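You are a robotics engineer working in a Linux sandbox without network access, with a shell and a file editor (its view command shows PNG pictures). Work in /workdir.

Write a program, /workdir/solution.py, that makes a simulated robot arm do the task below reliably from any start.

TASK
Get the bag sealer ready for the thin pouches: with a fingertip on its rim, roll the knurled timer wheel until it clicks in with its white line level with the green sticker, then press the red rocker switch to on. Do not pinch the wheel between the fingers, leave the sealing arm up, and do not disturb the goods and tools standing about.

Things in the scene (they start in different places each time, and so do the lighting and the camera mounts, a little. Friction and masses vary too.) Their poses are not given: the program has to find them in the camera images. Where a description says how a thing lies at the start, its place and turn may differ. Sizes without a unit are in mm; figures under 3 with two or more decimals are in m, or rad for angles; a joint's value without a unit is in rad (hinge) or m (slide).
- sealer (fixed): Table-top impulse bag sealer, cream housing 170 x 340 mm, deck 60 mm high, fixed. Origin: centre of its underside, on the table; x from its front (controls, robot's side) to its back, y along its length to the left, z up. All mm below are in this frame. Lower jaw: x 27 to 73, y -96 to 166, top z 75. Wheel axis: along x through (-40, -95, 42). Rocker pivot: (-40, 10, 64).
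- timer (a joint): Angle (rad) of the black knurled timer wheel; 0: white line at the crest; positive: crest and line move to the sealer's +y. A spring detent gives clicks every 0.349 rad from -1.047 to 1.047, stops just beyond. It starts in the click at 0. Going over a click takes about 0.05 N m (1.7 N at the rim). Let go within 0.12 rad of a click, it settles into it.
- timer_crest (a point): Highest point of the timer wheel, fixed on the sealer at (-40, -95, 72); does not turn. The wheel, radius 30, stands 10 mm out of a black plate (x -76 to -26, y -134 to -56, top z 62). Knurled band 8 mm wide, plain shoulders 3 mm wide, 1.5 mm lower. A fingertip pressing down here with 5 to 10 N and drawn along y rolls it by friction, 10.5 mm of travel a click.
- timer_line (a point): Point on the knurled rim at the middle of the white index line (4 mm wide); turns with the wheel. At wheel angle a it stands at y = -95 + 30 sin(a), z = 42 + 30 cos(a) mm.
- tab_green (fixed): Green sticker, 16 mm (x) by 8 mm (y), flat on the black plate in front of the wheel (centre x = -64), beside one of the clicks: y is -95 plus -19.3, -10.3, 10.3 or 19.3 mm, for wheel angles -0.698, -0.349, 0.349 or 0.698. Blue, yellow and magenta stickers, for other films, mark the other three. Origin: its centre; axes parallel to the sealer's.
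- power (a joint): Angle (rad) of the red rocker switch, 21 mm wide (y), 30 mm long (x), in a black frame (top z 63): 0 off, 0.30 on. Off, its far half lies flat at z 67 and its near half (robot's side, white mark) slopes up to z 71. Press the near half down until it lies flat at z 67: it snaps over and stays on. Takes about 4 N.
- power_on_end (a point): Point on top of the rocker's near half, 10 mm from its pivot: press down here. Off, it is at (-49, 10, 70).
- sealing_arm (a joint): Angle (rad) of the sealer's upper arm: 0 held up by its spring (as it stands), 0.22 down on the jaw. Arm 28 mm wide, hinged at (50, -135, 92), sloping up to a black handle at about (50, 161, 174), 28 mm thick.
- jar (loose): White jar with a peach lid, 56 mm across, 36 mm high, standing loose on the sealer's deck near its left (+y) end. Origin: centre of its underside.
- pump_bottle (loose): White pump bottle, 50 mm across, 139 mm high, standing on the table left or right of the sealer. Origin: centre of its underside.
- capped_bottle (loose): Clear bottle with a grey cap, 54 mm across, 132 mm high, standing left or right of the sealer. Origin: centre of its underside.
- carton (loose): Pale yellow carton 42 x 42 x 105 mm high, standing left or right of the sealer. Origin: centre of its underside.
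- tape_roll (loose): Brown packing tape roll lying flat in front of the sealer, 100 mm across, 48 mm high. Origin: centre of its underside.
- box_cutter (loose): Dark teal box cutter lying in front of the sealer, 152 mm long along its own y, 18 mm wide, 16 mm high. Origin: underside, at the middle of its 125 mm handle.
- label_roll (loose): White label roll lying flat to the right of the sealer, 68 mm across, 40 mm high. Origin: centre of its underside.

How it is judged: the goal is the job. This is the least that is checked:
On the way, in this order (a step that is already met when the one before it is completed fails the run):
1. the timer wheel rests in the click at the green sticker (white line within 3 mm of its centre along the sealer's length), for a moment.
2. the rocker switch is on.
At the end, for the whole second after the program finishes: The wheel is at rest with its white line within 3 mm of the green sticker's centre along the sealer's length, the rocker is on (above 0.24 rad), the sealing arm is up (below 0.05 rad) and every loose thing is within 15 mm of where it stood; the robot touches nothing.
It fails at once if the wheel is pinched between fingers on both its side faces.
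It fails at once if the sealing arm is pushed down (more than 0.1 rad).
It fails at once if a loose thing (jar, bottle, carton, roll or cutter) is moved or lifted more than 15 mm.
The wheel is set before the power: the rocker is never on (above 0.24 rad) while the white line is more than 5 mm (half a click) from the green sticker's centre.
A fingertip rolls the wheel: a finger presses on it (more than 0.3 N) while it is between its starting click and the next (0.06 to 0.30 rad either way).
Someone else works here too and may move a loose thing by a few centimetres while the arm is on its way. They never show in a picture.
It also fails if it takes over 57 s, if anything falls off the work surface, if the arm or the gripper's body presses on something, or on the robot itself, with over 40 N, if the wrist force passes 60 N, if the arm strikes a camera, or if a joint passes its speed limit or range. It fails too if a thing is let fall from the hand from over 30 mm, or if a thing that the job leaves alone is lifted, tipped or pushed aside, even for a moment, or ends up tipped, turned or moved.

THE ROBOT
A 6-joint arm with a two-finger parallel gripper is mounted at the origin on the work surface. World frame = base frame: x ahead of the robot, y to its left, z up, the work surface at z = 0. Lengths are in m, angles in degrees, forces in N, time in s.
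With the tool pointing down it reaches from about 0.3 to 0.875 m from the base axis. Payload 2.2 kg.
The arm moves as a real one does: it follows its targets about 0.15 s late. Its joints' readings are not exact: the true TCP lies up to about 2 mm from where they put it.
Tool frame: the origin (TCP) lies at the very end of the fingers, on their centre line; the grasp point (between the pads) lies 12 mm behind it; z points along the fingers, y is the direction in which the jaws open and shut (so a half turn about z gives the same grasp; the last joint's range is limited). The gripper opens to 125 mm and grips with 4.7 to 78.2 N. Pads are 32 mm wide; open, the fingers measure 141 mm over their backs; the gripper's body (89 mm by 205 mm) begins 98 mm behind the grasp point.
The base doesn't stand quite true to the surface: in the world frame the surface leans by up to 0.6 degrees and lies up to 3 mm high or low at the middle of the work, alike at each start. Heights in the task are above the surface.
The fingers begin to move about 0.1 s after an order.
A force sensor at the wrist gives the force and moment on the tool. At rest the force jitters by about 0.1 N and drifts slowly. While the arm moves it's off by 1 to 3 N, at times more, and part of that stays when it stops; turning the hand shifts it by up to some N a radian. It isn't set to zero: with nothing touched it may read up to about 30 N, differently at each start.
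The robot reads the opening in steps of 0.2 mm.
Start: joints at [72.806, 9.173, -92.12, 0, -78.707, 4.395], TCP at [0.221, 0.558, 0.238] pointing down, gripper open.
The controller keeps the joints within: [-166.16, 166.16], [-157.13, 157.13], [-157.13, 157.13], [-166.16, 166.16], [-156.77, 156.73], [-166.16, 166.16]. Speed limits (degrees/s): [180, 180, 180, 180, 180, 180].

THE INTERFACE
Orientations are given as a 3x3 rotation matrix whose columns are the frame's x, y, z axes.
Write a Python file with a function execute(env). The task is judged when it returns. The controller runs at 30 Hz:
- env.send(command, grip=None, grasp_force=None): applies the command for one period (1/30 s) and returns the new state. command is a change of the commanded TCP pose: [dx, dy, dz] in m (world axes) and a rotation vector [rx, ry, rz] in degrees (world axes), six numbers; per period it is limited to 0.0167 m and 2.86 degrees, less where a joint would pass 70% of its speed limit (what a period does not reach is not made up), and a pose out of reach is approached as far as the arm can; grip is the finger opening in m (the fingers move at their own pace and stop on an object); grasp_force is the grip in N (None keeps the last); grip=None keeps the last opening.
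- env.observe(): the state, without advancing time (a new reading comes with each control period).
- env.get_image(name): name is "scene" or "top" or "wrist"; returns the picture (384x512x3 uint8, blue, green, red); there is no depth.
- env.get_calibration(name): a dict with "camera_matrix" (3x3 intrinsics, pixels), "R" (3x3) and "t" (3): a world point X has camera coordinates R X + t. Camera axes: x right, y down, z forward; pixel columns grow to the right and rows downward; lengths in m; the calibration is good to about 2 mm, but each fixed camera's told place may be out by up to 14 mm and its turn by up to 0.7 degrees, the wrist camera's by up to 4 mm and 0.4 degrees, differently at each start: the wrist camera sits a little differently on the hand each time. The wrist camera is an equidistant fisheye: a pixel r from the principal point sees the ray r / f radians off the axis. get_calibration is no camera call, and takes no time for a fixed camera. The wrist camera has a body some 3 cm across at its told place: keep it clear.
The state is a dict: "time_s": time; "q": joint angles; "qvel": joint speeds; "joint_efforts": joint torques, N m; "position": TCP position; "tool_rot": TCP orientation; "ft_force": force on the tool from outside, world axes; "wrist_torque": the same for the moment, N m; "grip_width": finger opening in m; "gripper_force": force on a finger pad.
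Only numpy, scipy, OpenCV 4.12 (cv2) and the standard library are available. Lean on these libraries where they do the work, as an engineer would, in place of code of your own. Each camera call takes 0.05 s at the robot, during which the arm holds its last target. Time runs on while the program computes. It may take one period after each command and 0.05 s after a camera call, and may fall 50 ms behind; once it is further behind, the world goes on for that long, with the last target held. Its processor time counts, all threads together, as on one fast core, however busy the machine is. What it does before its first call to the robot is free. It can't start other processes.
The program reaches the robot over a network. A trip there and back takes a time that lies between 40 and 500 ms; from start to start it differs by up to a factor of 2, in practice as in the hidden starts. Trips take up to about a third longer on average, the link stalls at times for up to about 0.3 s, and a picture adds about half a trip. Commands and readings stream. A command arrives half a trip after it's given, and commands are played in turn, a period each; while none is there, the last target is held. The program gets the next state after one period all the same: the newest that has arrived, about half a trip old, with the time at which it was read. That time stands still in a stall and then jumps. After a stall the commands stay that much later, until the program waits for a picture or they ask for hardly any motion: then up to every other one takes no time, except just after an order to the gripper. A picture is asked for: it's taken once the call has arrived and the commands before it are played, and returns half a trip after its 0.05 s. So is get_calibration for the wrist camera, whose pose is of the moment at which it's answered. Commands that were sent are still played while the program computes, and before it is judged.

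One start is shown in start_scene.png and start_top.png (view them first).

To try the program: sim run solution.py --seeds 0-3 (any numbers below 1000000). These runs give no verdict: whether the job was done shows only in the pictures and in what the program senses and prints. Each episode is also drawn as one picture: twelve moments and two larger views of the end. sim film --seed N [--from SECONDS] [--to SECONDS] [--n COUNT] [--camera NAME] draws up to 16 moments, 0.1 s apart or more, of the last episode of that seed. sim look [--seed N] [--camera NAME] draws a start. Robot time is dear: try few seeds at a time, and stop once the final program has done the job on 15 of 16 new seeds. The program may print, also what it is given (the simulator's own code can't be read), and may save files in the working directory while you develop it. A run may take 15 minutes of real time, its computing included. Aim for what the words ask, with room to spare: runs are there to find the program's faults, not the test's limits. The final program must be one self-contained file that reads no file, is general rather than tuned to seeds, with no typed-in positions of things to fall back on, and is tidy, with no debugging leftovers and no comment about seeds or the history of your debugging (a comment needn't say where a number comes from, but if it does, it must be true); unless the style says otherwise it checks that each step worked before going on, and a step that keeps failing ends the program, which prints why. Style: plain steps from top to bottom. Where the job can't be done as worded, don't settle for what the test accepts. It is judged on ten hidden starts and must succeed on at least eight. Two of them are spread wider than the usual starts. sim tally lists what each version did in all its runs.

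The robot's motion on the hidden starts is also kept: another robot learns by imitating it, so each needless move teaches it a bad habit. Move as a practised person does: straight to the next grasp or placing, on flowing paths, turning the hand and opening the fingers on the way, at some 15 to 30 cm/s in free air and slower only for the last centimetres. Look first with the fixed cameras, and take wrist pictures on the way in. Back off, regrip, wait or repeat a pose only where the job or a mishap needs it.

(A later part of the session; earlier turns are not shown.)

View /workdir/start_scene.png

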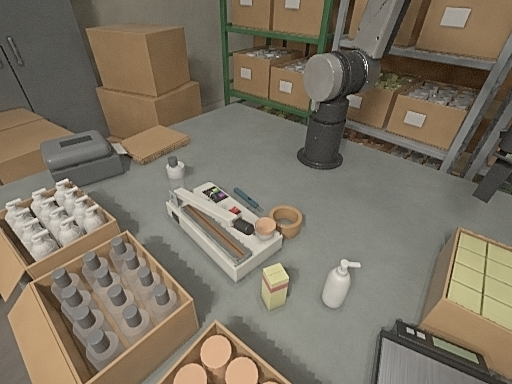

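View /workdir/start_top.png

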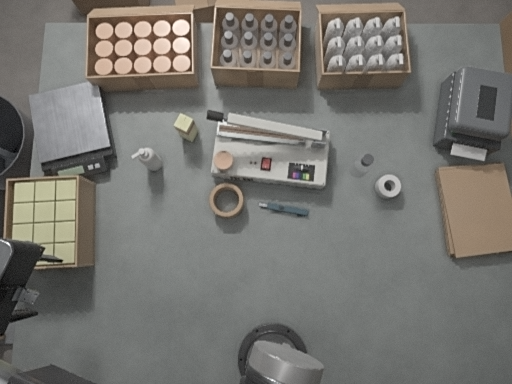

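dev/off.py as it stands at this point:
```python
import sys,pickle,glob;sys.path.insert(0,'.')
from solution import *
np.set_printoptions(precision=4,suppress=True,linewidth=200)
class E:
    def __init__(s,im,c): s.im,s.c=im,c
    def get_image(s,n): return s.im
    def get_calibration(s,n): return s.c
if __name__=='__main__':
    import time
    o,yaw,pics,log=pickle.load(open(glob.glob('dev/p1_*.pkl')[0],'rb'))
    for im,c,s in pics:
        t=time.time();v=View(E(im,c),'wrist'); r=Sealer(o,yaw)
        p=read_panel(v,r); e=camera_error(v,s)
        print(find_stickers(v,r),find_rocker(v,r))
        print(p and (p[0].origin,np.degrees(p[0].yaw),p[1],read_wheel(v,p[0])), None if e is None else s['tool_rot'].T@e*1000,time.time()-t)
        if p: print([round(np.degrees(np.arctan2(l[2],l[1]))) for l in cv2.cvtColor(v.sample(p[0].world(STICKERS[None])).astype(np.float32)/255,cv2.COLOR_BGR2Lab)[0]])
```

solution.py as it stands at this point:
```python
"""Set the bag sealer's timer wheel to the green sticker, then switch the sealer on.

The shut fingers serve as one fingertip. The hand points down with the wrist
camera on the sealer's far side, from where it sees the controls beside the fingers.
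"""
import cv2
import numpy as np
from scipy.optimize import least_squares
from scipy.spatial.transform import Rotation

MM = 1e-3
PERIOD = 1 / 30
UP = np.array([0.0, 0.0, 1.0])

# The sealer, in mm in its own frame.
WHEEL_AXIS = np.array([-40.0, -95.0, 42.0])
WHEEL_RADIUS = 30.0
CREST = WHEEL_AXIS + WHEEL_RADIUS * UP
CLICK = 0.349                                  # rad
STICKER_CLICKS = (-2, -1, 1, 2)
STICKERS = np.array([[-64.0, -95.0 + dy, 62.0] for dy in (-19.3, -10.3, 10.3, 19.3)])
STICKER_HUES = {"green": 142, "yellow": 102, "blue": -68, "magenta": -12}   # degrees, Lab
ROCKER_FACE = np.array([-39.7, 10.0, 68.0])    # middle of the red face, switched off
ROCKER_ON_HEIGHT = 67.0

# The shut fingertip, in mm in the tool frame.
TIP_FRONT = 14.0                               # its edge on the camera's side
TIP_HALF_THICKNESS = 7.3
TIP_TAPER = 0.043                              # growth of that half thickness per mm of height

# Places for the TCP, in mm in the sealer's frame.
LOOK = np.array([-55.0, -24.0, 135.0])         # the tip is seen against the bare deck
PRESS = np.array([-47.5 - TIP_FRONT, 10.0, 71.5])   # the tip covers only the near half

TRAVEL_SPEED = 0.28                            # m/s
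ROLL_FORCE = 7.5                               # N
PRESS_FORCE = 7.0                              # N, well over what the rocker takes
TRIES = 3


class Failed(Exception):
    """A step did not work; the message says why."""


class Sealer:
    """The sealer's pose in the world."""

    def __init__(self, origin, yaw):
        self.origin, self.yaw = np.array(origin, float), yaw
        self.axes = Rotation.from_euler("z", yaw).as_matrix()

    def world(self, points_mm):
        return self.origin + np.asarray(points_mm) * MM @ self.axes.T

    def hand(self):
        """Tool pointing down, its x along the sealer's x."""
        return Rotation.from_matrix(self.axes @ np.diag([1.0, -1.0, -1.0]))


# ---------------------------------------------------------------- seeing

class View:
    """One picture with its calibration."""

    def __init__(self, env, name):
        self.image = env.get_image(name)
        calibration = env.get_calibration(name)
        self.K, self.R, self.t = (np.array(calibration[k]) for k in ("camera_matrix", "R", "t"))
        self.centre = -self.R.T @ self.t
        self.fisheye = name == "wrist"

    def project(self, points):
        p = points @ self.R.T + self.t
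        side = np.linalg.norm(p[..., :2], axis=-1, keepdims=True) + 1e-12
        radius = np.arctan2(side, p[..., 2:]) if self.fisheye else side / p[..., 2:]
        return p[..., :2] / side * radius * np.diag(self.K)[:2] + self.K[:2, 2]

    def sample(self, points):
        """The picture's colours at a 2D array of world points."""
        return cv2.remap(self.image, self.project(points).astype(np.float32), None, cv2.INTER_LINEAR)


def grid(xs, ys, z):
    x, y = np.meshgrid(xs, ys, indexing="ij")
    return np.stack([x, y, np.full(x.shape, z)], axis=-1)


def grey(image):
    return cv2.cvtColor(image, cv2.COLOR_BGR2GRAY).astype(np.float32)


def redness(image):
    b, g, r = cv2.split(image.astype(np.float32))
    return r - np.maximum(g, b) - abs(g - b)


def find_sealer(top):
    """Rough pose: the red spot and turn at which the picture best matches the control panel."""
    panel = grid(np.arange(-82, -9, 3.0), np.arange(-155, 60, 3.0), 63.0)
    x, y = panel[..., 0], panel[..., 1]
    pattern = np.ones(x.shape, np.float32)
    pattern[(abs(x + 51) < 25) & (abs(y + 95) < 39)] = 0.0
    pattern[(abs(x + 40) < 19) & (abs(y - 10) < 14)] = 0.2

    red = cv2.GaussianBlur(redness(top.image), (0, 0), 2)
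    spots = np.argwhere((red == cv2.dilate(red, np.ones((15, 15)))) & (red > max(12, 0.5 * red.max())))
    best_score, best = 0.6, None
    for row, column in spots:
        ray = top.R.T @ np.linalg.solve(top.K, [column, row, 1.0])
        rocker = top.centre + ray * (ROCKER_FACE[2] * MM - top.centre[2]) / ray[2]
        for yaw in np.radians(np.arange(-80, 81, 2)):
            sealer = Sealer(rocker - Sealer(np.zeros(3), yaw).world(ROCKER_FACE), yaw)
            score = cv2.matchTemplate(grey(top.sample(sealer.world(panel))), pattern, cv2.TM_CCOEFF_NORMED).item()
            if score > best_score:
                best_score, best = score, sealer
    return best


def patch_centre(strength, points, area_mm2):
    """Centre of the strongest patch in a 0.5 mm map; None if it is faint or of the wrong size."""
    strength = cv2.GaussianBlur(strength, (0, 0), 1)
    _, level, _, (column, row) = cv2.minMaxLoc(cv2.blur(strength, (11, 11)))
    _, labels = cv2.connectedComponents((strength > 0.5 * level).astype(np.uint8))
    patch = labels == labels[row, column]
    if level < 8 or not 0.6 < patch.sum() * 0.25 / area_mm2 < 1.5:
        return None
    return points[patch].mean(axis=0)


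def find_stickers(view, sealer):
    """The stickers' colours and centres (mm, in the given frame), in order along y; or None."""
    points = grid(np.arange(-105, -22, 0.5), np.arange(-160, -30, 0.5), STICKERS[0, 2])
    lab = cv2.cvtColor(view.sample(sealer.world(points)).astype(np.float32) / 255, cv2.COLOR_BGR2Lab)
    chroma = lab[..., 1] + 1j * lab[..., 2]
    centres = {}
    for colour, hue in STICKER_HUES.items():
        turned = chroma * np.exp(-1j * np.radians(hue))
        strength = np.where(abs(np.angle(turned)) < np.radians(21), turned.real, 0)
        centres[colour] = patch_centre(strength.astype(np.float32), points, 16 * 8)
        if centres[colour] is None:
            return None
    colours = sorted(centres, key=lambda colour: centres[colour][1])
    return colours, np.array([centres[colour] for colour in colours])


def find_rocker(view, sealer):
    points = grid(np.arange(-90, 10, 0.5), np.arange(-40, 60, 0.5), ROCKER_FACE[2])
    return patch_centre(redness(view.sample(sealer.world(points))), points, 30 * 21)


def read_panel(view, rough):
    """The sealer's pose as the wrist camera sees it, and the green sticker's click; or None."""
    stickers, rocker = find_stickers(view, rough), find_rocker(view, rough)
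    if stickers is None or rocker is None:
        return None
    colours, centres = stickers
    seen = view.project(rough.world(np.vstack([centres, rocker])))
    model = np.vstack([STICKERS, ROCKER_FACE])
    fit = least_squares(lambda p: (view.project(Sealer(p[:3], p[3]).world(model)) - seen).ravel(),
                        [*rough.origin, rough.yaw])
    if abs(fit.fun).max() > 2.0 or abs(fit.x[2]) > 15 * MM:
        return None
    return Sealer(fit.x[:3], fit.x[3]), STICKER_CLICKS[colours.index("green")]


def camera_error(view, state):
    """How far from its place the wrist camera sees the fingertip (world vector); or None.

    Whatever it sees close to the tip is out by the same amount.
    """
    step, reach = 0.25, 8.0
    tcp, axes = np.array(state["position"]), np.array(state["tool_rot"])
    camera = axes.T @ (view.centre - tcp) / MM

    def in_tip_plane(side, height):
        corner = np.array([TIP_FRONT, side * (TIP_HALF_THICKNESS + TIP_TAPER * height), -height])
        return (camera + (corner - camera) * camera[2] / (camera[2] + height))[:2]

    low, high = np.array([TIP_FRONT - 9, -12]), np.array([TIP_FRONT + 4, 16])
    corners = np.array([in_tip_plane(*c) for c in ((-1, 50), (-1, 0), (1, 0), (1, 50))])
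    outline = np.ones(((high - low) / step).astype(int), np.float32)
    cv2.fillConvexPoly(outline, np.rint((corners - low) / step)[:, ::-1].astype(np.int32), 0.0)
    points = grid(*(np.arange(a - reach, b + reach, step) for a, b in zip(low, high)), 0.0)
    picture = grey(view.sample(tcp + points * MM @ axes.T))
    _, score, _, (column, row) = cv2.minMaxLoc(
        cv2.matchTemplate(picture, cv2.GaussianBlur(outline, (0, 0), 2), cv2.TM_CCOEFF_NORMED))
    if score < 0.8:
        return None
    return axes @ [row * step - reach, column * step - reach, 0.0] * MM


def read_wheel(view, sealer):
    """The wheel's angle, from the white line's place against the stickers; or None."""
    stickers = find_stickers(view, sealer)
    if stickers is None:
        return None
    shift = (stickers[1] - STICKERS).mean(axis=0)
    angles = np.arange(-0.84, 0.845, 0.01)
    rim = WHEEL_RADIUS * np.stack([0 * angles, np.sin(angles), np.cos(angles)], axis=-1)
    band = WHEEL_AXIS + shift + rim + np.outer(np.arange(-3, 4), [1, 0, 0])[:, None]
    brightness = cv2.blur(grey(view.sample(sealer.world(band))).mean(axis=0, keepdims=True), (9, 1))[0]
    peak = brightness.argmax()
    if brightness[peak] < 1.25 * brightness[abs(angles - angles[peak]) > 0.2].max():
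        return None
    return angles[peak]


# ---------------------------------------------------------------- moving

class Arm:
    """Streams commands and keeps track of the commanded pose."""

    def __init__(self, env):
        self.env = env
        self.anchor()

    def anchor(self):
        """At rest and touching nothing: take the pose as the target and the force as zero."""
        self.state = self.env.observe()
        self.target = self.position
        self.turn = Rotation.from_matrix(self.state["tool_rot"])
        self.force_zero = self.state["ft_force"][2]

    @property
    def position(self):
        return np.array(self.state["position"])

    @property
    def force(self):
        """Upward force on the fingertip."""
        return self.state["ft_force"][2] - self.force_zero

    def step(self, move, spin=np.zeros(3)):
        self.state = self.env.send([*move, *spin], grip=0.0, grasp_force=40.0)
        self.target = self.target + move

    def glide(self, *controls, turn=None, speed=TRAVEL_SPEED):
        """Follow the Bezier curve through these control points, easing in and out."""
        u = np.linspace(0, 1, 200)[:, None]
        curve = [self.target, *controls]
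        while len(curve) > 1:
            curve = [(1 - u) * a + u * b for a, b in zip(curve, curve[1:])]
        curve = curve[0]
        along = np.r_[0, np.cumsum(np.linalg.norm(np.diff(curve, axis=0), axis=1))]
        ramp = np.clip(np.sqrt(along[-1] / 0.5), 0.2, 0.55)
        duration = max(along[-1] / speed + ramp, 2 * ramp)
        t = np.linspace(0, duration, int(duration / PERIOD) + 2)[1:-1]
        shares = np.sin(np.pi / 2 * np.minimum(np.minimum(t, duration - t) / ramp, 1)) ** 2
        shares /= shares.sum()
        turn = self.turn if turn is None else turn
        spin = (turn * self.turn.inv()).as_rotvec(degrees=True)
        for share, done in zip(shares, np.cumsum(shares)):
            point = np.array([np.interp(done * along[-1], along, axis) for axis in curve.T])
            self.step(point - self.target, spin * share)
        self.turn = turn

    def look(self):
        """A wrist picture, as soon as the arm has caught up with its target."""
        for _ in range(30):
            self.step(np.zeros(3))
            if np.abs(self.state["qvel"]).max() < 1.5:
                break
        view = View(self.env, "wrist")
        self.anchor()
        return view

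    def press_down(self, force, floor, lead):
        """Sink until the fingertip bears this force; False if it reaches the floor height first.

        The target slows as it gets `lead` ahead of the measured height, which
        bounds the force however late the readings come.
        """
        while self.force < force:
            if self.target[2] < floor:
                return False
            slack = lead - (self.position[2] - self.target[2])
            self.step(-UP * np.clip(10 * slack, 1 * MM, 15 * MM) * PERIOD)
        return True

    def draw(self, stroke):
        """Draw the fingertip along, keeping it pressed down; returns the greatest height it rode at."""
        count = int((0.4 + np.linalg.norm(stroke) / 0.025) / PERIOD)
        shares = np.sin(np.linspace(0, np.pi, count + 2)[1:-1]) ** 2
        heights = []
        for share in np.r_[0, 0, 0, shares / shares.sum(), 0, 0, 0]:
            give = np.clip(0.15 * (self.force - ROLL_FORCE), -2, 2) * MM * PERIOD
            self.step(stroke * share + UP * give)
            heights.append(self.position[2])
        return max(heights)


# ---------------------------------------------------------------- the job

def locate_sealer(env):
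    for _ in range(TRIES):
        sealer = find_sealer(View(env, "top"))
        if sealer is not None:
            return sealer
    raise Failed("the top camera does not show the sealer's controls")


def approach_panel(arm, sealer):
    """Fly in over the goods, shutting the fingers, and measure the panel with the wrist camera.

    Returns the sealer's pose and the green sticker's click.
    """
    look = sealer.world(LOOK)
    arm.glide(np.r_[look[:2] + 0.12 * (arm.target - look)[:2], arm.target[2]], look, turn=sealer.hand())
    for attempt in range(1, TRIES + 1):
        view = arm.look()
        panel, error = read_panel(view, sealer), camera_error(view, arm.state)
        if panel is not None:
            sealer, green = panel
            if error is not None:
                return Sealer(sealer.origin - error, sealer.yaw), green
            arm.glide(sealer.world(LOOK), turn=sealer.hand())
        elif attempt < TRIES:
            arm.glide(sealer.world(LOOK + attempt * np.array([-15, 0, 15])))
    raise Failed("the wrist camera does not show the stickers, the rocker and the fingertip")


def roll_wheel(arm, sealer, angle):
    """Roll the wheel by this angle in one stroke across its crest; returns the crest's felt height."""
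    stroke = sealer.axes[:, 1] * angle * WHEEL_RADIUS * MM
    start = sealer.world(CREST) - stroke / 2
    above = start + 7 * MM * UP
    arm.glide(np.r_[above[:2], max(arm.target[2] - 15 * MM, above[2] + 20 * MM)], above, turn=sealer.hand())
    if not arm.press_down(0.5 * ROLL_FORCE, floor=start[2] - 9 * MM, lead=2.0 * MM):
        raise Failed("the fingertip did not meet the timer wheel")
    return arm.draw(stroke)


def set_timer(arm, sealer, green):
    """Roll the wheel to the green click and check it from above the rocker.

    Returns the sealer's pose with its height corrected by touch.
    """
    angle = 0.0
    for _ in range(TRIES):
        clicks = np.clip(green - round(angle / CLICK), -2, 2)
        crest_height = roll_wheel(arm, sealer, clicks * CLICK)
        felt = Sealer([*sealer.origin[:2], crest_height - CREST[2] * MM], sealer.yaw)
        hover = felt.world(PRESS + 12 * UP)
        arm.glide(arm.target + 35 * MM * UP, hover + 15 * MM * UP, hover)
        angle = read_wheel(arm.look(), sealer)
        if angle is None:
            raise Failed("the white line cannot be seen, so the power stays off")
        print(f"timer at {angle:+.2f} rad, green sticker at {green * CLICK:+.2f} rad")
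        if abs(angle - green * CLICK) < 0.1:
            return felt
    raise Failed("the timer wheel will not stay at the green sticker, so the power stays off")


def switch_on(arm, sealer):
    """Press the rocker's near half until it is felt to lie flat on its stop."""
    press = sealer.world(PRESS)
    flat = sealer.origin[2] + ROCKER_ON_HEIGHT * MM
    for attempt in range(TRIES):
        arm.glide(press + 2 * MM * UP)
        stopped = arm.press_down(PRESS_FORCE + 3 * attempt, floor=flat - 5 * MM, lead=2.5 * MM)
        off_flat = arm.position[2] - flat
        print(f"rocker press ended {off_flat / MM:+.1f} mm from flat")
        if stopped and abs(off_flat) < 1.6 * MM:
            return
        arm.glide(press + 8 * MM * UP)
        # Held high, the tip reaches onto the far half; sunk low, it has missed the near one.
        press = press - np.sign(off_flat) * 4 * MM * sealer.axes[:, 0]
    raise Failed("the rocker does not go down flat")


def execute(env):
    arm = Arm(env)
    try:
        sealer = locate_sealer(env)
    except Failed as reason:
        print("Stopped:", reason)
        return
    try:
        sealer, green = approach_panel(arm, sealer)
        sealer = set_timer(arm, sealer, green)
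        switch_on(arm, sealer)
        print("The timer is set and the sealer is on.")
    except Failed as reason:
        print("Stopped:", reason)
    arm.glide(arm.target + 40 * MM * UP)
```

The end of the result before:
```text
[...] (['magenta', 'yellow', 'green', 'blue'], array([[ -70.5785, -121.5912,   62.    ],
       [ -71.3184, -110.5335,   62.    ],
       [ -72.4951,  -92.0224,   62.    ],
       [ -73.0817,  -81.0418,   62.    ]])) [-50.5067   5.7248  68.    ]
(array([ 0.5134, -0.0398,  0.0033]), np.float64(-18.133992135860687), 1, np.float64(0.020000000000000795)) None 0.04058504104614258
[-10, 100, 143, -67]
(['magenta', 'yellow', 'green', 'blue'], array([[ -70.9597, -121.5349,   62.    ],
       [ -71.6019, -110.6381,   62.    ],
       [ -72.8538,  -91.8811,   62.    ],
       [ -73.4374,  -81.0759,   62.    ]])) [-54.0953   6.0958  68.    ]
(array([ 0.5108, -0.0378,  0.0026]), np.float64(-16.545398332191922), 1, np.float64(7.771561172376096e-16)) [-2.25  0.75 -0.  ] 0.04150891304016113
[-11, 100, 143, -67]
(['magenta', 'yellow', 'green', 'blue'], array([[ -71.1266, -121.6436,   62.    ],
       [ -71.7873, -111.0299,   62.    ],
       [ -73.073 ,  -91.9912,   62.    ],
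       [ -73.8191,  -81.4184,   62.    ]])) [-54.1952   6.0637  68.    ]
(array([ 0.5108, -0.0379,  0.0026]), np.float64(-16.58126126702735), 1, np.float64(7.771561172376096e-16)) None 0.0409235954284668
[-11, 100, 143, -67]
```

```bash
cd /workdir; mkdir -p dev/logs; cat > dev/tail.py <<'E'

_execute=execute
def execute(env):
    import pickle
    L={'steps':[],'pics':[],'cal':[]}
    class W:
        def observe(s): return env.observe()
        def send(s,c,**k):
            st=env.send(c,**k); L['steps'].append(np.r_[st['time_s'],c[:3],st['position'],st['ft_force']]); return st
        def get_image(s,n):
            im=env.get_image(n); L['pics'].append([n,im,env.observe(),len(L['steps'])]); return im
        def get_calibration(s,n):
            c=env.get_calibration(n); L['pics'][-1]+=[c,env.observe()]; return c
    w=W()
    try: _execute(w)
    finally:
        for i in range(8): w.send([0]*6)
        w.get_image('wrist'); w.get_calibration('wrist')
        tag='%05d'%(abs(L['pics'][0][4]['t'][0])*1e7%1e5)
        print('tag',tag); pickle.dump(L,open(f'/workdir/dev/logs/{tag}.pkl','wb'))
E
cat > dev/show.py <<'E'
import sys,pickle,glob,os;sys.path.insert(0,'.');sys.path.insert(0,'dev')
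from off import *
files=sorted(glob.glob('dev/logs/*.pkl'),key=os.path.getmtime)[-int(sys.argv[1]):]
rows=[];plots=[]
for f in files:
    L=pickle.load(open(f,'rb')); P=L['pics']
    r=find_sealer(View(E(P[0][1],P[0][4]),'top'))
    W=[p for p in P if p[0]=='wrist']; vs=[View(E(p[1],p[4]),'wrist') for p in W]
    pn=read_panel(vs[0],r); e=camera_error(vs[0],W[0][5])
    s=pn[0] if pn else r
    print(f[-9:-4],'green',pn and pn[1],'o',s.origin,'yaw %.1f'%np.degrees(s.yaw),'toperr',((s.world(ROCKER_FACE)-r.world(ROCKER_FACE))@s.axes*1000).round(1),'%.1f'%np.degrees(s.yaw-r.yaw),'tip',None if e is None else (W[0][5]['tool_rot'].T@e*1000)[:2],'line',[None if a is None else round(float(a),2) for a in (read_wheel(v,s) for v in vs)],'moved %.2f'%(np.linalg.norm(W[0][2]['position']-W[0][5]['position'])*1000))
    g=grid(np.arange(-10,-95,-1/3),np.arange(55,-145,-1/3),64.)
    rows.append(np.hstack([v.sample(s.world(g)) for v in (vs[0],vs[min(1,len(vs)-1)],vs[-1])]))
    S=np.array(L['steps']); n=W[0][3]; S=S[n:]; pos=(S[:,4:7]-s.origin+(0 if e is None else e))@s.axes*1000; F=(S[:,7:]-W[0][5]['ft_force'])@s.axes
    cmd=(W[0][5]['position']+np.cumsum(S[:,1:4],0)-s.origin)@s.axes*1000
    im=np.full((320,900,3),255,np.uint8); t=((S[:,0]-S[0,0])*90).astype(int)
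    for k in range(-5,25,5): cv2.line(im,(0,260-k*12),(900,260-k*12),(220,220,220))
    for y,c in((F[:,2],(0,0,255)),(F[:,1],(0,160,0)),(F[:,0],(200,200,0)),(pos[:,2]-62,(255,0,0)),(cmd[:,2]-62,(255,0,255)),((pos[:,1]+95)/2+10,(0,0,0))):
        cv2.polylines(im,[np.c_[t,260-y*12].astype(np.int32)],False,c)
    cv2.putText(im,f[-9:-4]+' t0=%.1f'%S[0,0],(5,310),0,.5,(0,0,0)); plots.append(im)
cv2.imwrite('m.png',np.vstack(rows))
if len(plots)%2: plots.append(plots[0]*0)
cv2.imwrite('z.png',np.vstack([np.hstack(plots[i:i+2]) for i in range(0,len(plots),2)]))
E
cat solution.py dev/tail.py > dev/run.py; sim run dev/run.py --seeds 0-1; python3 dev/show.py 2
```

View /workdir/m.png

View /workdir/z.png

```text
seed 0: ran (13.05 s, 0.11 s of it while the program computed)
  peaks (forces smoothed over 0.04 s; joint_speed as a share of its limit): {'wrist_N': 15.6, 'joint_speed': 0.21}
  printed:
    timer at +0.35 rad, green sticker at +0.35 rad
    rocker press ended +0.8 mm from flat
    The timer is set and the sealer is on.
    tag 26538
seed 1: ran (12.03 s, 0.11 s of it while the program computed)
  peaks (forces smoothed over 0.04 s; joint_speed as a share of its limit): {'wrist_N': 28.07, 'joint_speed': 0.19}
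  printed:
    Stopped: the white line cannot be seen, so the power stays off
    tag 19752
seed 0 drawn, picture: /workdir/pics/film_4_0.png
seed 1 drawn, picture: /workdir/pics/film_4_1.png
2 run
19752 green -2 o [0.4649 0.1465 0.0031] yaw 15.2 toperr [  2.8 -17.8   3.1] -0.8 tip [-1.5  -3.25] line [0.01, None, None] moved 0.64
26538 green 1 o [ 0.511  -0.0384  0.0022] yaw -16.8 toperr [-12.3  -3.5   2.2] 1.2 tip [-2.25  0.75] line [0.0, 0.35, 0.35] moved 0.33
```

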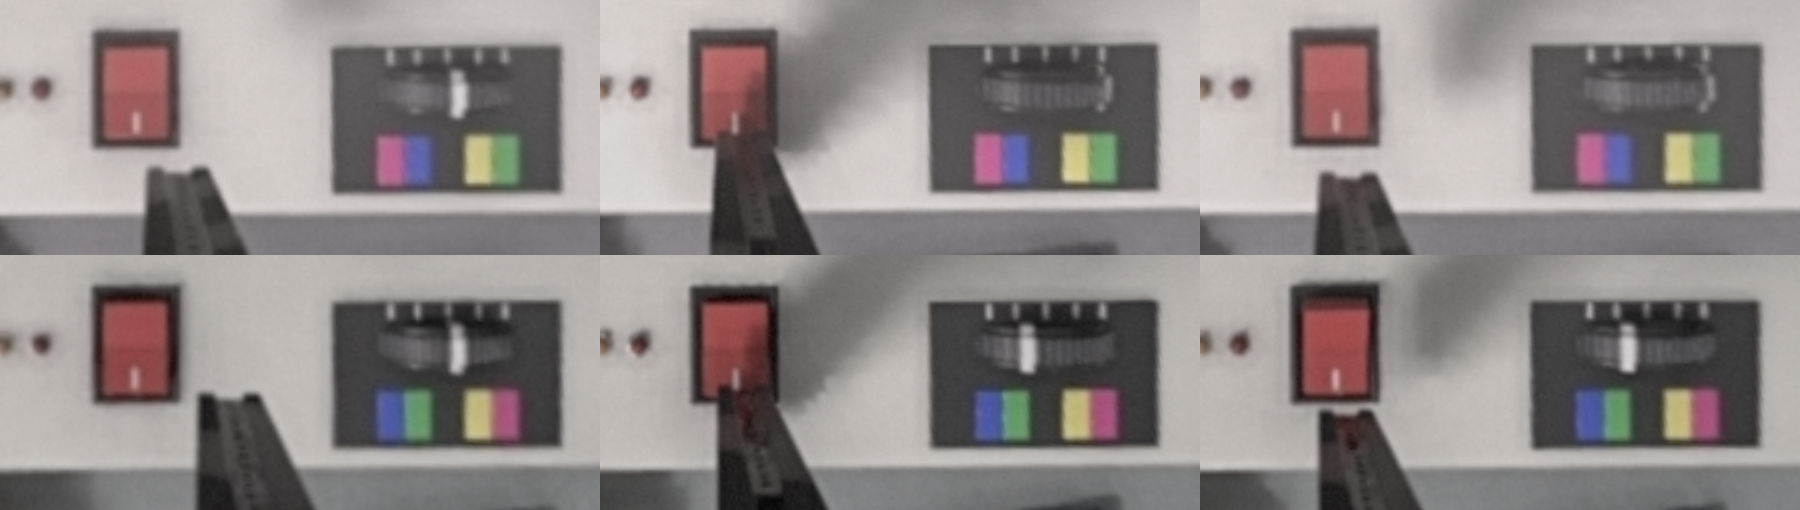

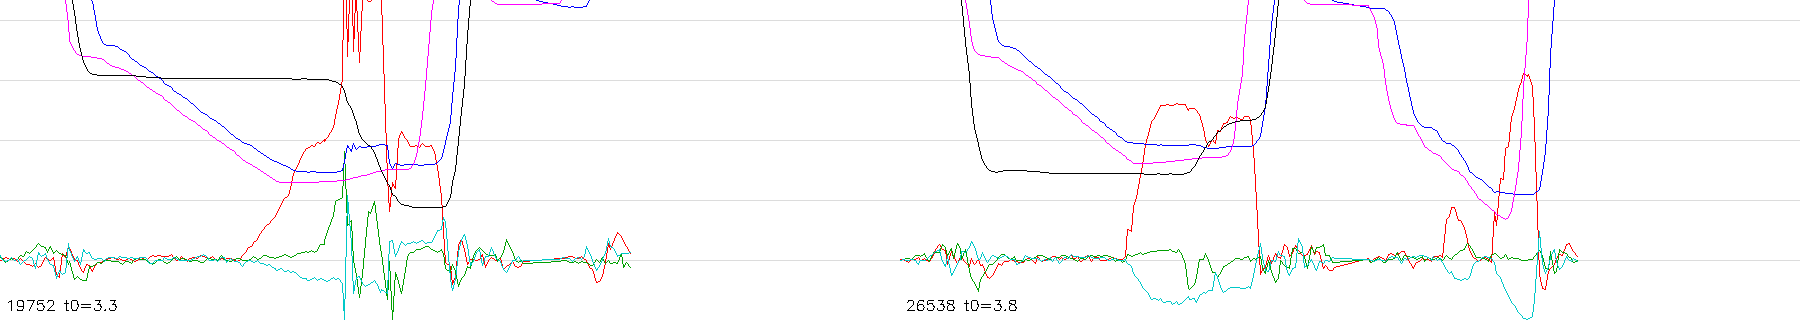

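```bash
cd /workdir; cat > dev/dump.py <<'E'
import sys,pickle;sys.path.insert(0,'.');sys.path.insert(0,'dev')
from off import *
np.set_printoptions(precision=2,threshold=100000)
L=pickle.load(open(f'dev/logs/{sys.argv[1]}.pkl','rb')); P=L['pics']
r=find_sealer(View(E(P[0][1],P[0][4]),'top'));W=P[1];v=View(E(W[1],W[4]),'wrist');s=read_panel(v,r)[0];e=camera_error(v,W[5])
S=np.array(L['steps'])[W[3]:]; o=s.origin-e
pos=(S[:,4:7]-o)@s.axes*1000;F=(S[:,7:]-W[5]['ft_force'])@s.axes;cmd=(W[5]['position']+np.cumsum(S[:,1:4],0)-o)@s.axes*1000
print(np.c_[S[:,0],cmd,pos,F][int(sys.argv[2]):int(sys.argv[3])])
E
python3 dev/dump.py 19752 76 152; python3 dev/dump.py 26538 70 122; sim film --seed 1 --from 5.8 --to 8.4 --n 12 --camera wrist
```

```text
[[   5.81  -40.    -84.53   71.4   -40.04  -84.71   72.86   -0.17   -0.08    0.1 ]
 [   5.86  -40.    -84.53   71.22  -40.05  -84.71   72.54    0.09   -0.15    0.11]
 [   5.89  -40.    -84.53   70.99  -40.06  -84.73   72.33   -0.14    0.05   -0.08]
 [   5.92  -40.    -84.53   70.77  -40.11  -84.71   72.13   -0.14    0.15   -0.12]
 [   5.95  -40.    -84.53   70.56  -40.08  -84.71   72.     -0.2     0.16   -0.05]
 [   5.99  -40.    -84.53   70.37  -40.08  -84.73   71.81   -0.54   -0.02    0.36]
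 [   6.03  -40.    -84.53   70.19  -40.03  -84.74   71.67   -0.19   -0.01    0.59]
 [   6.05  -40.    -84.53   70.01  -40.    -84.74   71.59   -0.05   -0.01    1.04]
 [   6.09  -40.    -84.53   69.87  -39.94  -84.75   71.44   -0.12    0.17    1.22]
 [   6.11  -40.    -84.53   69.73  -39.94  -84.76   71.35   -0.24    0.3     1.46]
 [   6.16  -40.    -84.53   69.6   -39.9   -84.78   71.09   -0.02    0.05    1.68]
 [   6.18  -40.    -84.53   69.43  -39.88  -84.77   70.97   -0.33    0.1     2.19]
 [   6.22  -40.    -84.53   69.28  -39.84  -84.78   70.79   -0.3     0.39    2.56]
 [   6.26  -40.    -84.53   69.12  -39.82  -84.78   70.6    -0.44    0.37    2.84]
 [   6.29  -40.    -84.53   68.95  -39.81  -84.79   70.44   -0.39    0.22    3.02]
 [   6.33  -40.    -84.53   68.78  -39.76  -84.78   70.3    -0.61    0.22    3.36]
 [   6.35  -40.    -84.53   68.62  -39.75  -84.8    70.21   -0.75    0.17    3.59]
 [   6.37  -40.    -84.53   68.48  -39.72  -84.8    70.18   -0.85    0.24    3.82]
 [   6.42  -40.    -84.53   68.46  -39.71  -84.8    69.97   -0.73    0.33    4.72]
 [   6.46  -40.    -84.53   68.45  -39.67  -84.82   69.84   -1.      0.42    5.13]
 [   6.49  -40.    -84.53   68.44  -39.66  -84.83   69.68   -0.91    0.27    5.35]
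 [   6.52  -40.    -84.54   68.43  -39.62  -84.83   69.59   -1.01    0.25    5.99]
 [   6.56  -40.    -84.57   68.42  -39.61  -84.84   69.46   -0.97    0.32    7.24]
 [   6.59  -40.    -84.63   68.42  -39.62  -84.86   69.41   -1.2     0.51    7.76]
 [   6.62  -40.    -84.75   68.42  -39.57  -84.83   69.41   -1.39    0.57    8.24]
 [   6.66  -40.    -84.93   68.42  -39.6   -84.83   69.35   -1.57    0.61    8.82]
 [   6.69  -40.    -85.18   68.43  -39.58  -84.83   69.35   -1.52    0.71    9.26]
 [   6.71  -40.    -85.51   68.44  -39.58  -84.85   69.33   -1.7     0.66    9.29]
 [   6.76  -40.    -85.92   68.45  -39.58  -84.86   69.33   -1.63    0.81    9.51]
 [   6.79  -40.    -86.43   68.46  -39.55  -84.86   69.35   -1.49    0.65    9.44]
 [   6.83  -40.    -87.03   68.47  -39.57  -84.85   69.32   -1.7     0.8     9.82]
 [   6.86  -40.    -87.71   68.48  -39.59  -84.86   69.32   -1.55    1.29    9.73]
 [   6.89  -40.    -88.48   68.49  -39.58  -84.91   69.32   -1.74    1.32   10.03]
 [   6.9   -40.    -89.34   68.5   -39.58  -84.95   69.32   -1.7     1.59    9.91]
 [   6.93  -40.    -90.26   68.51  -39.6   -84.98   69.31   -1.83    2.34   10.19]
 [   6.99  -40.    -91.25   68.53  -39.59  -85.17   69.3    -1.5     3.74   11.08]
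 [   7.03  -40.    -92.28   68.55  -39.59  -85.29   69.3    -1.64    4.89   12.  ]
 [   7.06  -40.    -93.35   68.57  -39.58  -85.63   69.34   -1.54    5.04   13.16]
 [   7.09  -40.    -94.45   68.6   -39.58  -86.16   69.46   -1.93    5.23   15.07]
 [   7.12  -40.    -95.55   68.63  -39.5   -86.93   70.22   -6.86    9.02   46.8 ]
 [   7.16  -40.    -96.65   68.7   -37.2   -88.73   71.57    5.34    2.89   16.99]
 [   7.19  -40.    -97.72   68.75  -37.44  -89.79   71.02    1.33    3.33   31.43]
 [   7.22  -40.    -98.75   68.82  -37.41  -90.81   71.73   -2.8    -0.05   17.33]
 [   7.25  -40.    -99.74   68.86  -37.71  -92.14   71.17   -1.46   -1.27   24.25]
 [   7.29  -40.   -100.66   68.93  -37.52  -94.02   71.42   -1.39   -3.13   16.44]
 [   7.33  -40.   -101.52   68.98  -37.59  -94.95   71.35   -1.94   -1.24   23.91]
 [   7.36  -40.   -102.29   69.04  -37.55  -95.42   71.38   -2.19    1.49   22.48]
 [   7.39  -40.   -102.97   69.11  -37.55  -95.86   71.43   -2.07    4.04   21.58]
 [   7.41  -40.   -103.57   69.18  -37.54  -96.11   71.43   -1.97    3.89   21.54]
 [   7.46  -40.   -104.08   69.24  -37.51  -97.06   71.48   -1.73    4.85   22.89]
 [   7.49  -40.   -104.49   69.31  -37.5   -98.37   71.53   -2.08    2.94   24.7 ]
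 [   7.53  -40.   -104.82   69.38  -37.47  -99.79   71.65   -2.74    0.94   22.03]
 [   7.53  -40.   -105.07   69.44  -37.5  -100.11   71.63   -2.48    0.54   22.29]
 [   7.59  -40.   -105.25   69.51  -37.47 -102.29   71.56   -2.76   -3.32    6.91]
 [   7.62  -40.   -105.37   69.51  -38.03 -102.62   70.      1.56   -0.11    4.03]
 [   7.66  -40.   -105.43   69.49  -38.03 -104.13   69.61    1.66   -6.65    6.45]
 [   7.68  -40.   -105.46   69.48  -37.87 -104.43   70.07    0.32   -1.06    5.97]
 [   7.72  -40.   -105.47   69.48  -38.02 -105.17   69.92    0.85   -1.77   10.02]
 [   7.76  -40.   -105.47   69.49  -38.   -105.68   69.84    1.58   -2.83   10.67]
 [   7.79  -40.   -105.47   69.5   -37.98 -105.83   69.93    1.2    -0.85   10.13]
 [   7.82  -40.   -105.47   69.52  -37.98 -105.88   69.96    1.37    0.26    9.96]
 [   7.85  -40.   -105.47   69.6   -38.   -106.01   69.93    1.41    0.63    9.48]
 [   7.89  -40.   -105.46   69.95  -38.03 -106.18   69.92    1.51    0.6     9.45]
 [   7.92  -40.01 -105.42   70.71  -38.01 -106.19   69.93    1.38    0.88    9.51]
 [   7.96  -40.04 -105.27   72.01  -38.03 -106.19   69.9     1.51    0.89    9.38]
 [   7.99  -40.12 -104.8    73.95  -38.04 -106.2    69.9     1.62    0.98    9.75]
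 [   8.03  -40.32 -103.74   76.49  -38.01 -106.21   69.92    1.41    1.17    9.44]
 [   8.05  -40.7  -101.73   79.44  -38.01 -106.21   69.92    1.5     1.17    9.44]
 [   8.08  -41.29  -98.57   82.5   -38.02 -106.2    69.92    1.46    0.88    9.52]
 [   8.12  -42.09  -94.22   85.41  -37.98 -106.21   69.98    1.85    0.8     9.04]
 [   8.16  -43.11  -88.79   88.    -38.13 -106.24   70.1     2.44    0.64    7.7 ]
 [   8.19  -44.29  -82.44   90.21  -38.44 -106.23   70.47    2.57    0.91    5.29]
 [   8.22  -45.61  -75.34   92.    -38.62 -106.15   71.01    3.58    0.55    2.5 ]
 [   8.24  -47.04  -67.65   93.39  -39.31 -106.08   71.82    3.13   -0.71   -0.17]
 [   8.29  -48.55  -59.58   94.37  -43.11 -104.5    73.56   -1.55   -1.08   -0.58]
 [   8.32  -50.09  -51.29   94.98  -44.6  -102.14   75.66   -2.57   -0.39   -2.03]]
[[   6.16  -40.   -100.23   71.57  -39.93 -100.64   72.95   -0.01    0.3     0.09]
 [   6.18  -40.   -100.23   71.37  -39.93 -100.64   72.81    0.02    0.21    0.23]
 [   6.22  -40.   -100.23   71.18  -39.93 -100.64   72.6     0.13   -0.12    0.1 ]
 [   6.26  -40.   -100.23   70.99  -39.93 -100.64   72.33   -0.06    0.04    0.04]
 [   6.29  -40.   -100.23   70.77  -39.91 -100.63   72.13   -0.01   -0.17    0.05]
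 [   6.33  -40.   -100.23   70.56  -39.94 -100.64   71.9     0.02   -0.06    0.28]
 [   6.36  -40.   -100.23   70.34  -39.9  -100.64   71.79   -0.27    0.44    2.55]
 [   6.39  -40.   -100.23   70.15  -39.9  -100.65   71.79   -0.56    0.26    2.38]
 [   6.42  -40.   -100.23   70.03  -39.89 -100.65   71.74   -1.13    0.39    4.47]
 [   6.46  -40.   -100.23   70.02  -39.87 -100.65   71.72   -1.42    0.45    5.24]
 [   6.49  -40.   -100.23   70.01  -39.85 -100.66   71.69   -1.9     0.59    7.08]
 [   6.52  -40.   -100.23   70.    -39.82 -100.66   71.68   -2.26    0.43    7.9 ]
 [   6.55  -40.   -100.22   70.01  -39.85 -100.68   71.6    -2.5     0.51    9.67]
 [   6.58  -40.   -100.17   70.02  -39.81 -100.67   71.61   -2.76    0.65   10.43]
 [   6.62  -40.   -100.06   70.03  -39.78 -100.67   71.59   -3.28    0.67   11.55]
 [   6.65  -40.    -99.86   70.05  -39.76 -100.68   71.6    -3.19    0.69   11.79]
 [   6.69  -40.    -99.57   70.07  -39.76 -100.67   71.58   -3.34    0.79   12.48]
 [   6.72  -40.    -99.18   70.1   -39.74 -100.67   71.59   -3.24    0.76   12.86]
 [   6.76  -40.    -98.68   70.12  -39.76 -100.68   71.57   -3.5     0.77   12.87]
 [   6.79  -40.    -98.09   70.15  -39.79 -100.68   71.54   -3.46    0.83   12.92]
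 [   6.83  -40.    -97.4    70.18  -39.74 -100.66   71.57   -3.44    0.86   12.86]
 [   6.86  -40.    -96.64   70.21  -39.77 -100.67   71.57   -3.72    0.71   12.89]
 [   6.89  -40.    -95.83   70.23  -39.78 -100.67   71.54   -3.43    0.66   13.05]
 [   6.92  -40.    -95.     70.26  -39.78 -100.67   71.55   -3.71    0.89   12.93]
 [   6.95  -40.    -94.17   70.29  -39.74 -100.67   71.57   -3.64    0.56   12.97]
 [   6.99  -40.    -93.36   70.31  -39.79 -100.57   71.56   -3.26   -0.42   12.94]
 [   7.03  -40.    -92.6    70.34  -39.77 -100.4    71.58   -3.01   -2.41   12.45]
 [   7.04  -40.    -91.91   70.37  -39.77 -100.35   71.6    -3.26   -2.48   12.65]
 [   7.1   -40.    -91.32   70.39  -39.77  -99.46   71.58   -3.2    -2.04   12.64]
 [   7.12  -40.    -90.82   70.42  -39.79  -98.98   71.55   -3.5    -1.44   12.49]
 [   7.16  -40.    -90.43   70.44  -39.81  -97.8    71.5    -2.97    0.07   12.09]
 [   7.19  -40.    -90.14   70.47  -39.84  -96.93   71.42   -2.72    0.02   10.94]
 [   7.22  -40.    -89.94   70.48  -39.8   -96.26   71.36   -2.75    0.52   10.05]
 [   7.26  -40.    -89.83   70.5   -39.81  -95.36   71.31   -2.54   -0.03    9.47]
 [   7.29  -40.    -89.78   70.51  -39.81  -94.86   71.31   -2.52   -1.05   10.06]
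 [   7.33  -40.    -89.76   70.52  -39.73  -94.33   71.29   -1.03   -1.08    9.72]
 [   7.36  -40.    -89.76   70.53  -39.73  -93.82   71.32   -1.5    -1.48   10.77]
 [   7.38  -40.    -89.76   70.55  -39.74  -93.39   71.37   -2.2    -1.14   10.75]
 [   7.42  -40.    -89.76   70.56  -39.76  -92.89   71.38   -2.67   -0.58   11.36]
 [   7.47  -40.    -89.76   70.65  -39.73  -92.37   71.43   -2.43   -0.36   11.47]
 [   7.49  -40.    -89.76   70.98  -39.74  -92.2    71.43   -2.31   -0.24   11.93]
 [   7.53  -40.01  -89.73   71.73  -39.74  -92.02   71.45   -2.27   -0.     11.76]
 [   7.55  -40.04  -89.59   73.01  -39.73  -91.92   71.46   -2.26    0.08   11.86]
 [   7.58  -40.12  -89.21   74.91  -39.75  -91.84   71.44   -2.28    0.11   11.86]
 [   7.62  -40.31  -88.3    77.44  -39.73  -91.78   71.47   -2.41    0.06   11.65]
 [   7.66  -40.69  -86.55   80.42  -39.73  -91.74   71.46   -2.34    0.18   11.94]
 [   7.69  -41.31  -83.7    83.57  -39.75  -91.72   71.45   -2.2     0.31   11.97]
 [   7.72  -42.17  -79.68   86.58  -39.72  -91.73   71.47   -2.38   -0.09   11.69]
 [   7.76  -43.27  -74.6    89.23  -39.8   -91.64   71.56   -1.33    0.15    9.25]
 [   7.78  -44.55  -68.63   91.44  -39.85  -91.54   71.67   -0.42    0.08    6.47]
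 [   7.83  -45.99  -61.96   93.17  -40.66  -90.94   72.26    1.38    0.32   -1.22]
 [   7.86  -47.54  -54.78   94.44  -42.32  -90.38   73.35    0.23   -0.59   -0.83]]
picture: /workdir/pics/part_0_1.png
```

View /workdir/pics/part_0_1.png

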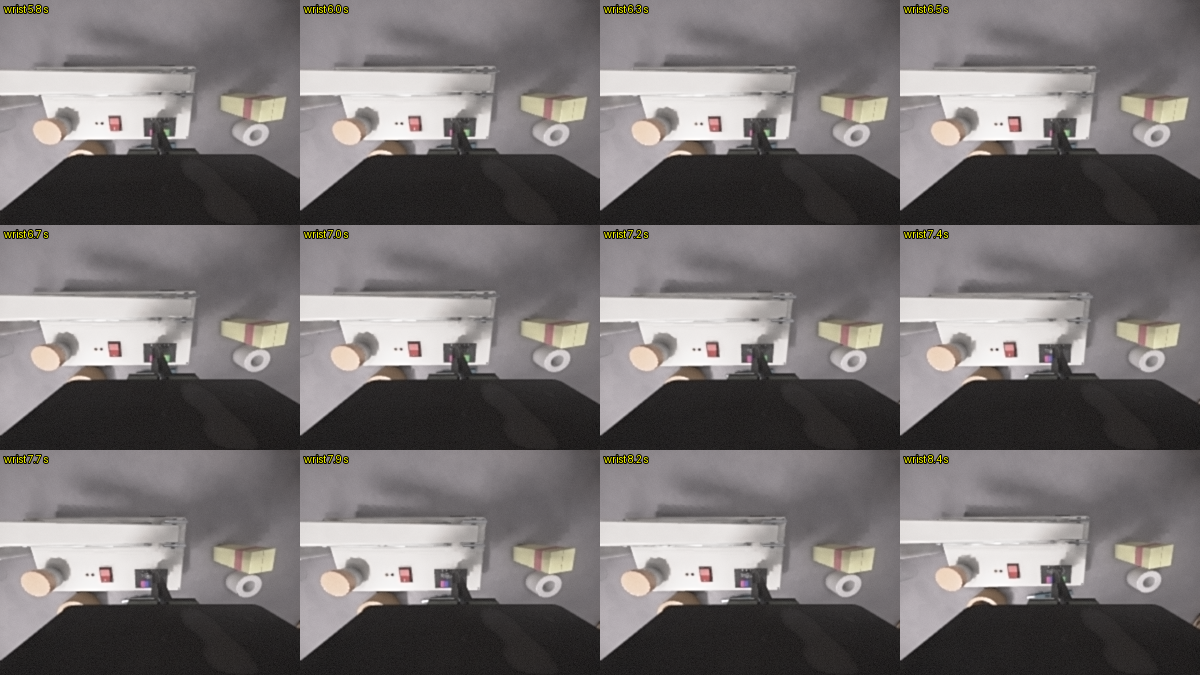

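```bash
cd /workdir; python3 - <<'E'
s=open('solution.py').read()
def rep(a,b):
    global s
    assert s.count(a)==1,a
    s=s.replace(a,b)
rep('''The shut fingers serve as one fingertip. The hand points down with the wrist
camera on the sealer's far side, from where it sees the controls beside the fingers.
''','''The shut fingers serve as one fingertip. The hand points down, turned so that the
tip's flat end is long enough to carry the wheel two clicks in one stroke, and so
that the wrist camera is over the wheel when the tip is over the rocker.
''')
rep("TIP_FRONT = 14.0 ","TIP_FRONT = 12.5 ")
rep('''# Places for the TCP, in mm in the sealer's frame.
LOOK = np.array([-55.0, -24.0, 135.0])         # the tip is seen against the bare deck
PRESS = np.array([-47.5 - TIP_FRONT, 10.0, 71.5])   # the tip covers only the near half
''','''# The hand's turn and the TCP's places, in degrees and mm in the sealer's frame.
HAND_YAW = -60.0
LOOK = np.array([-45.0, 60.0, 135.0])          # the fingers hide none of the controls
PRESS = np.array([-58.5, 13.0, 71.5])          # the tip covers only the rocker's near half
''')
rep('''        """Tool pointing down, its x along the sealer's x."""
        return Rotation.from_matrix(self.axes @ np.diag([1.0, -1.0, -1.0]))''','''        """The tool's working orientation."""
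        return Rotation.from_euler("xz", [np.pi, self.yaw + np.radians(HAND_YAW)])''')
rep('''    _, score, _, (column, row) = cv2.minMaxLoc(
''','''    picture = np.minimum(picture, 0.6 * float(np.percentile(picture, 90)))   # evens out shadows behind the tip
    _, score, _, (column, row) = cv2.minMaxLoc(
''')
rep("if score < 0.8:","if score < 0.75:")
rep('''        bounds the force however late the readings come.
''','''        bounds the force however late the readings come. On contact it eases
        back to a light press.
''')
rep('''15 * MM) * PERIOD)
        return True''','''15 * MM) * PERIOD)
        self.step(UP * max(0.0, self.position[2] - 1.0 * MM - self.target[2]))
        return True''')
rep("np.r_[0, 0, 0, shares / shares.sum(), 0, 0, 0]","np.r_[shares / shares.sum(), 0, 0, 0]")
rep("0.15 * (self.force","0.2 * (self.force")
rep("above = start + 7 * MM * UP","above = start + 6 * MM * UP")
rep("press_down(0.5 * ROLL_FORCE,","press_down(0.4 * ROLL_FORCE,")
rep("look[:2] + 0.12 * (arm","look[:2] + 0.15 * (arm")
rep("np.array([-15, 0, 15])","np.array([0, 15, 15])")
open('solution.py','w').write(s)
E
sed -i 's/np.arange(55,-145,-1\/3)/np.arange(95,-145,-1\/2.5)/; s/np.arange(-10,-95,-1\/3)/np.arange(-10,-95,-1\/2.5)/' dev/show.py
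cat solution.py dev/tail.py > dev/run.py; sim run dev/run.py --seeds 1-4; python3 dev/show.py 4
```

View /workdir/m.png

View /workdir/z.png

```text
seed 1: ran (13.16 s, 0.1 s of it while the program computed)
  peaks (forces smoothed over 0.04 s; joint_speed as a share of its limit): {'wrist_N': 15.07, 'joint_speed': 0.29}
  printed:
    timer at -0.69 rad, green sticker at -0.70 rad
    rocker press ended +0.9 mm from flat
    The timer is set and the sealer is on.
    tag 19752
seed 2: ran (12.97 s, 0.1 s of it while the program computed)
  peaks (forces smoothed over 0.04 s; joint_speed as a share of its limit): {'wrist_N': 13.53, 'joint_speed': 0.2}
  printed:
    timer at -0.35 rad, green sticker at -0.35 rad
    rocker press ended +1.0 mm from flat
    The timer is set and the sealer is on.
    tag 51796
seed 3: ran (13.58 s, 0.1 s of it while the program computed)
  peaks (forces smoothed over 0.04 s; joint_speed as a share of its limit): {'wrist_N': 12.76, 'joint_speed': 0.19}
  printed:
    timer at +0.35 rad, green sticker at +0.35 rad
    rocker press ended +0.8 mm from flat
    The timer is set and the sealer is on.
    tag 71006
seed 4: ran (12.15 s, 0.1 s of it while the program computed)
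  peaks (forces smoothed over 0.04 s; joint_speed as a share of its limit): {'wrist_N': 12.56, 'joint_speed': 0.17}
  printed:
    timer at +0.69 rad, green sticker at +0.70 rad
    rocker press ended +0.7 mm from flat
    The timer is set and the sealer is on.
    tag 28514
seed 1 drawn, picture: /workdir/pics/film_8_1.png
seed 2 drawn, picture: /workdir/pics/film_8_2.png
seed 3 drawn, picture: /workdir/pics/film_8_3.png
seed 4 drawn, picture: /workdir/pics/film_8_4.png
4 run
28514 green 2 o [ 0.6288  0.1017 -0.0003] yaw 15.7 toperr [11.9 -1.8 -0.3] -0.3 tip [ 2.75 -0.5 ] line [0.0, 0.69, 0.69] moved 0.16
51796 green -1 o [ 0.5403 -0.0904  0.0019] yaw -14.4 toperr [-15.2  -1.6   1.9] -0.4 tip [-1.25  0.  ] line [0.0, -0.35, -0.34] moved 0.26
71006 green 1 o [ 0.563  -0.0567  0.002 ] yaw 2.7 toperr [-1.6  9.3  2. ] 0.7 tip [0.5 0. ] line [0.0, 0.35, 0.35] moved 0.36
19752 green -2 o [0.4688 0.1486 0.0029] yaw 15.3 toperr [  7.1 -16.9   2.9] -0.7 tip [-0.75 -3.25] line [0.0, -0.7, -0.7] moved 0.22
```

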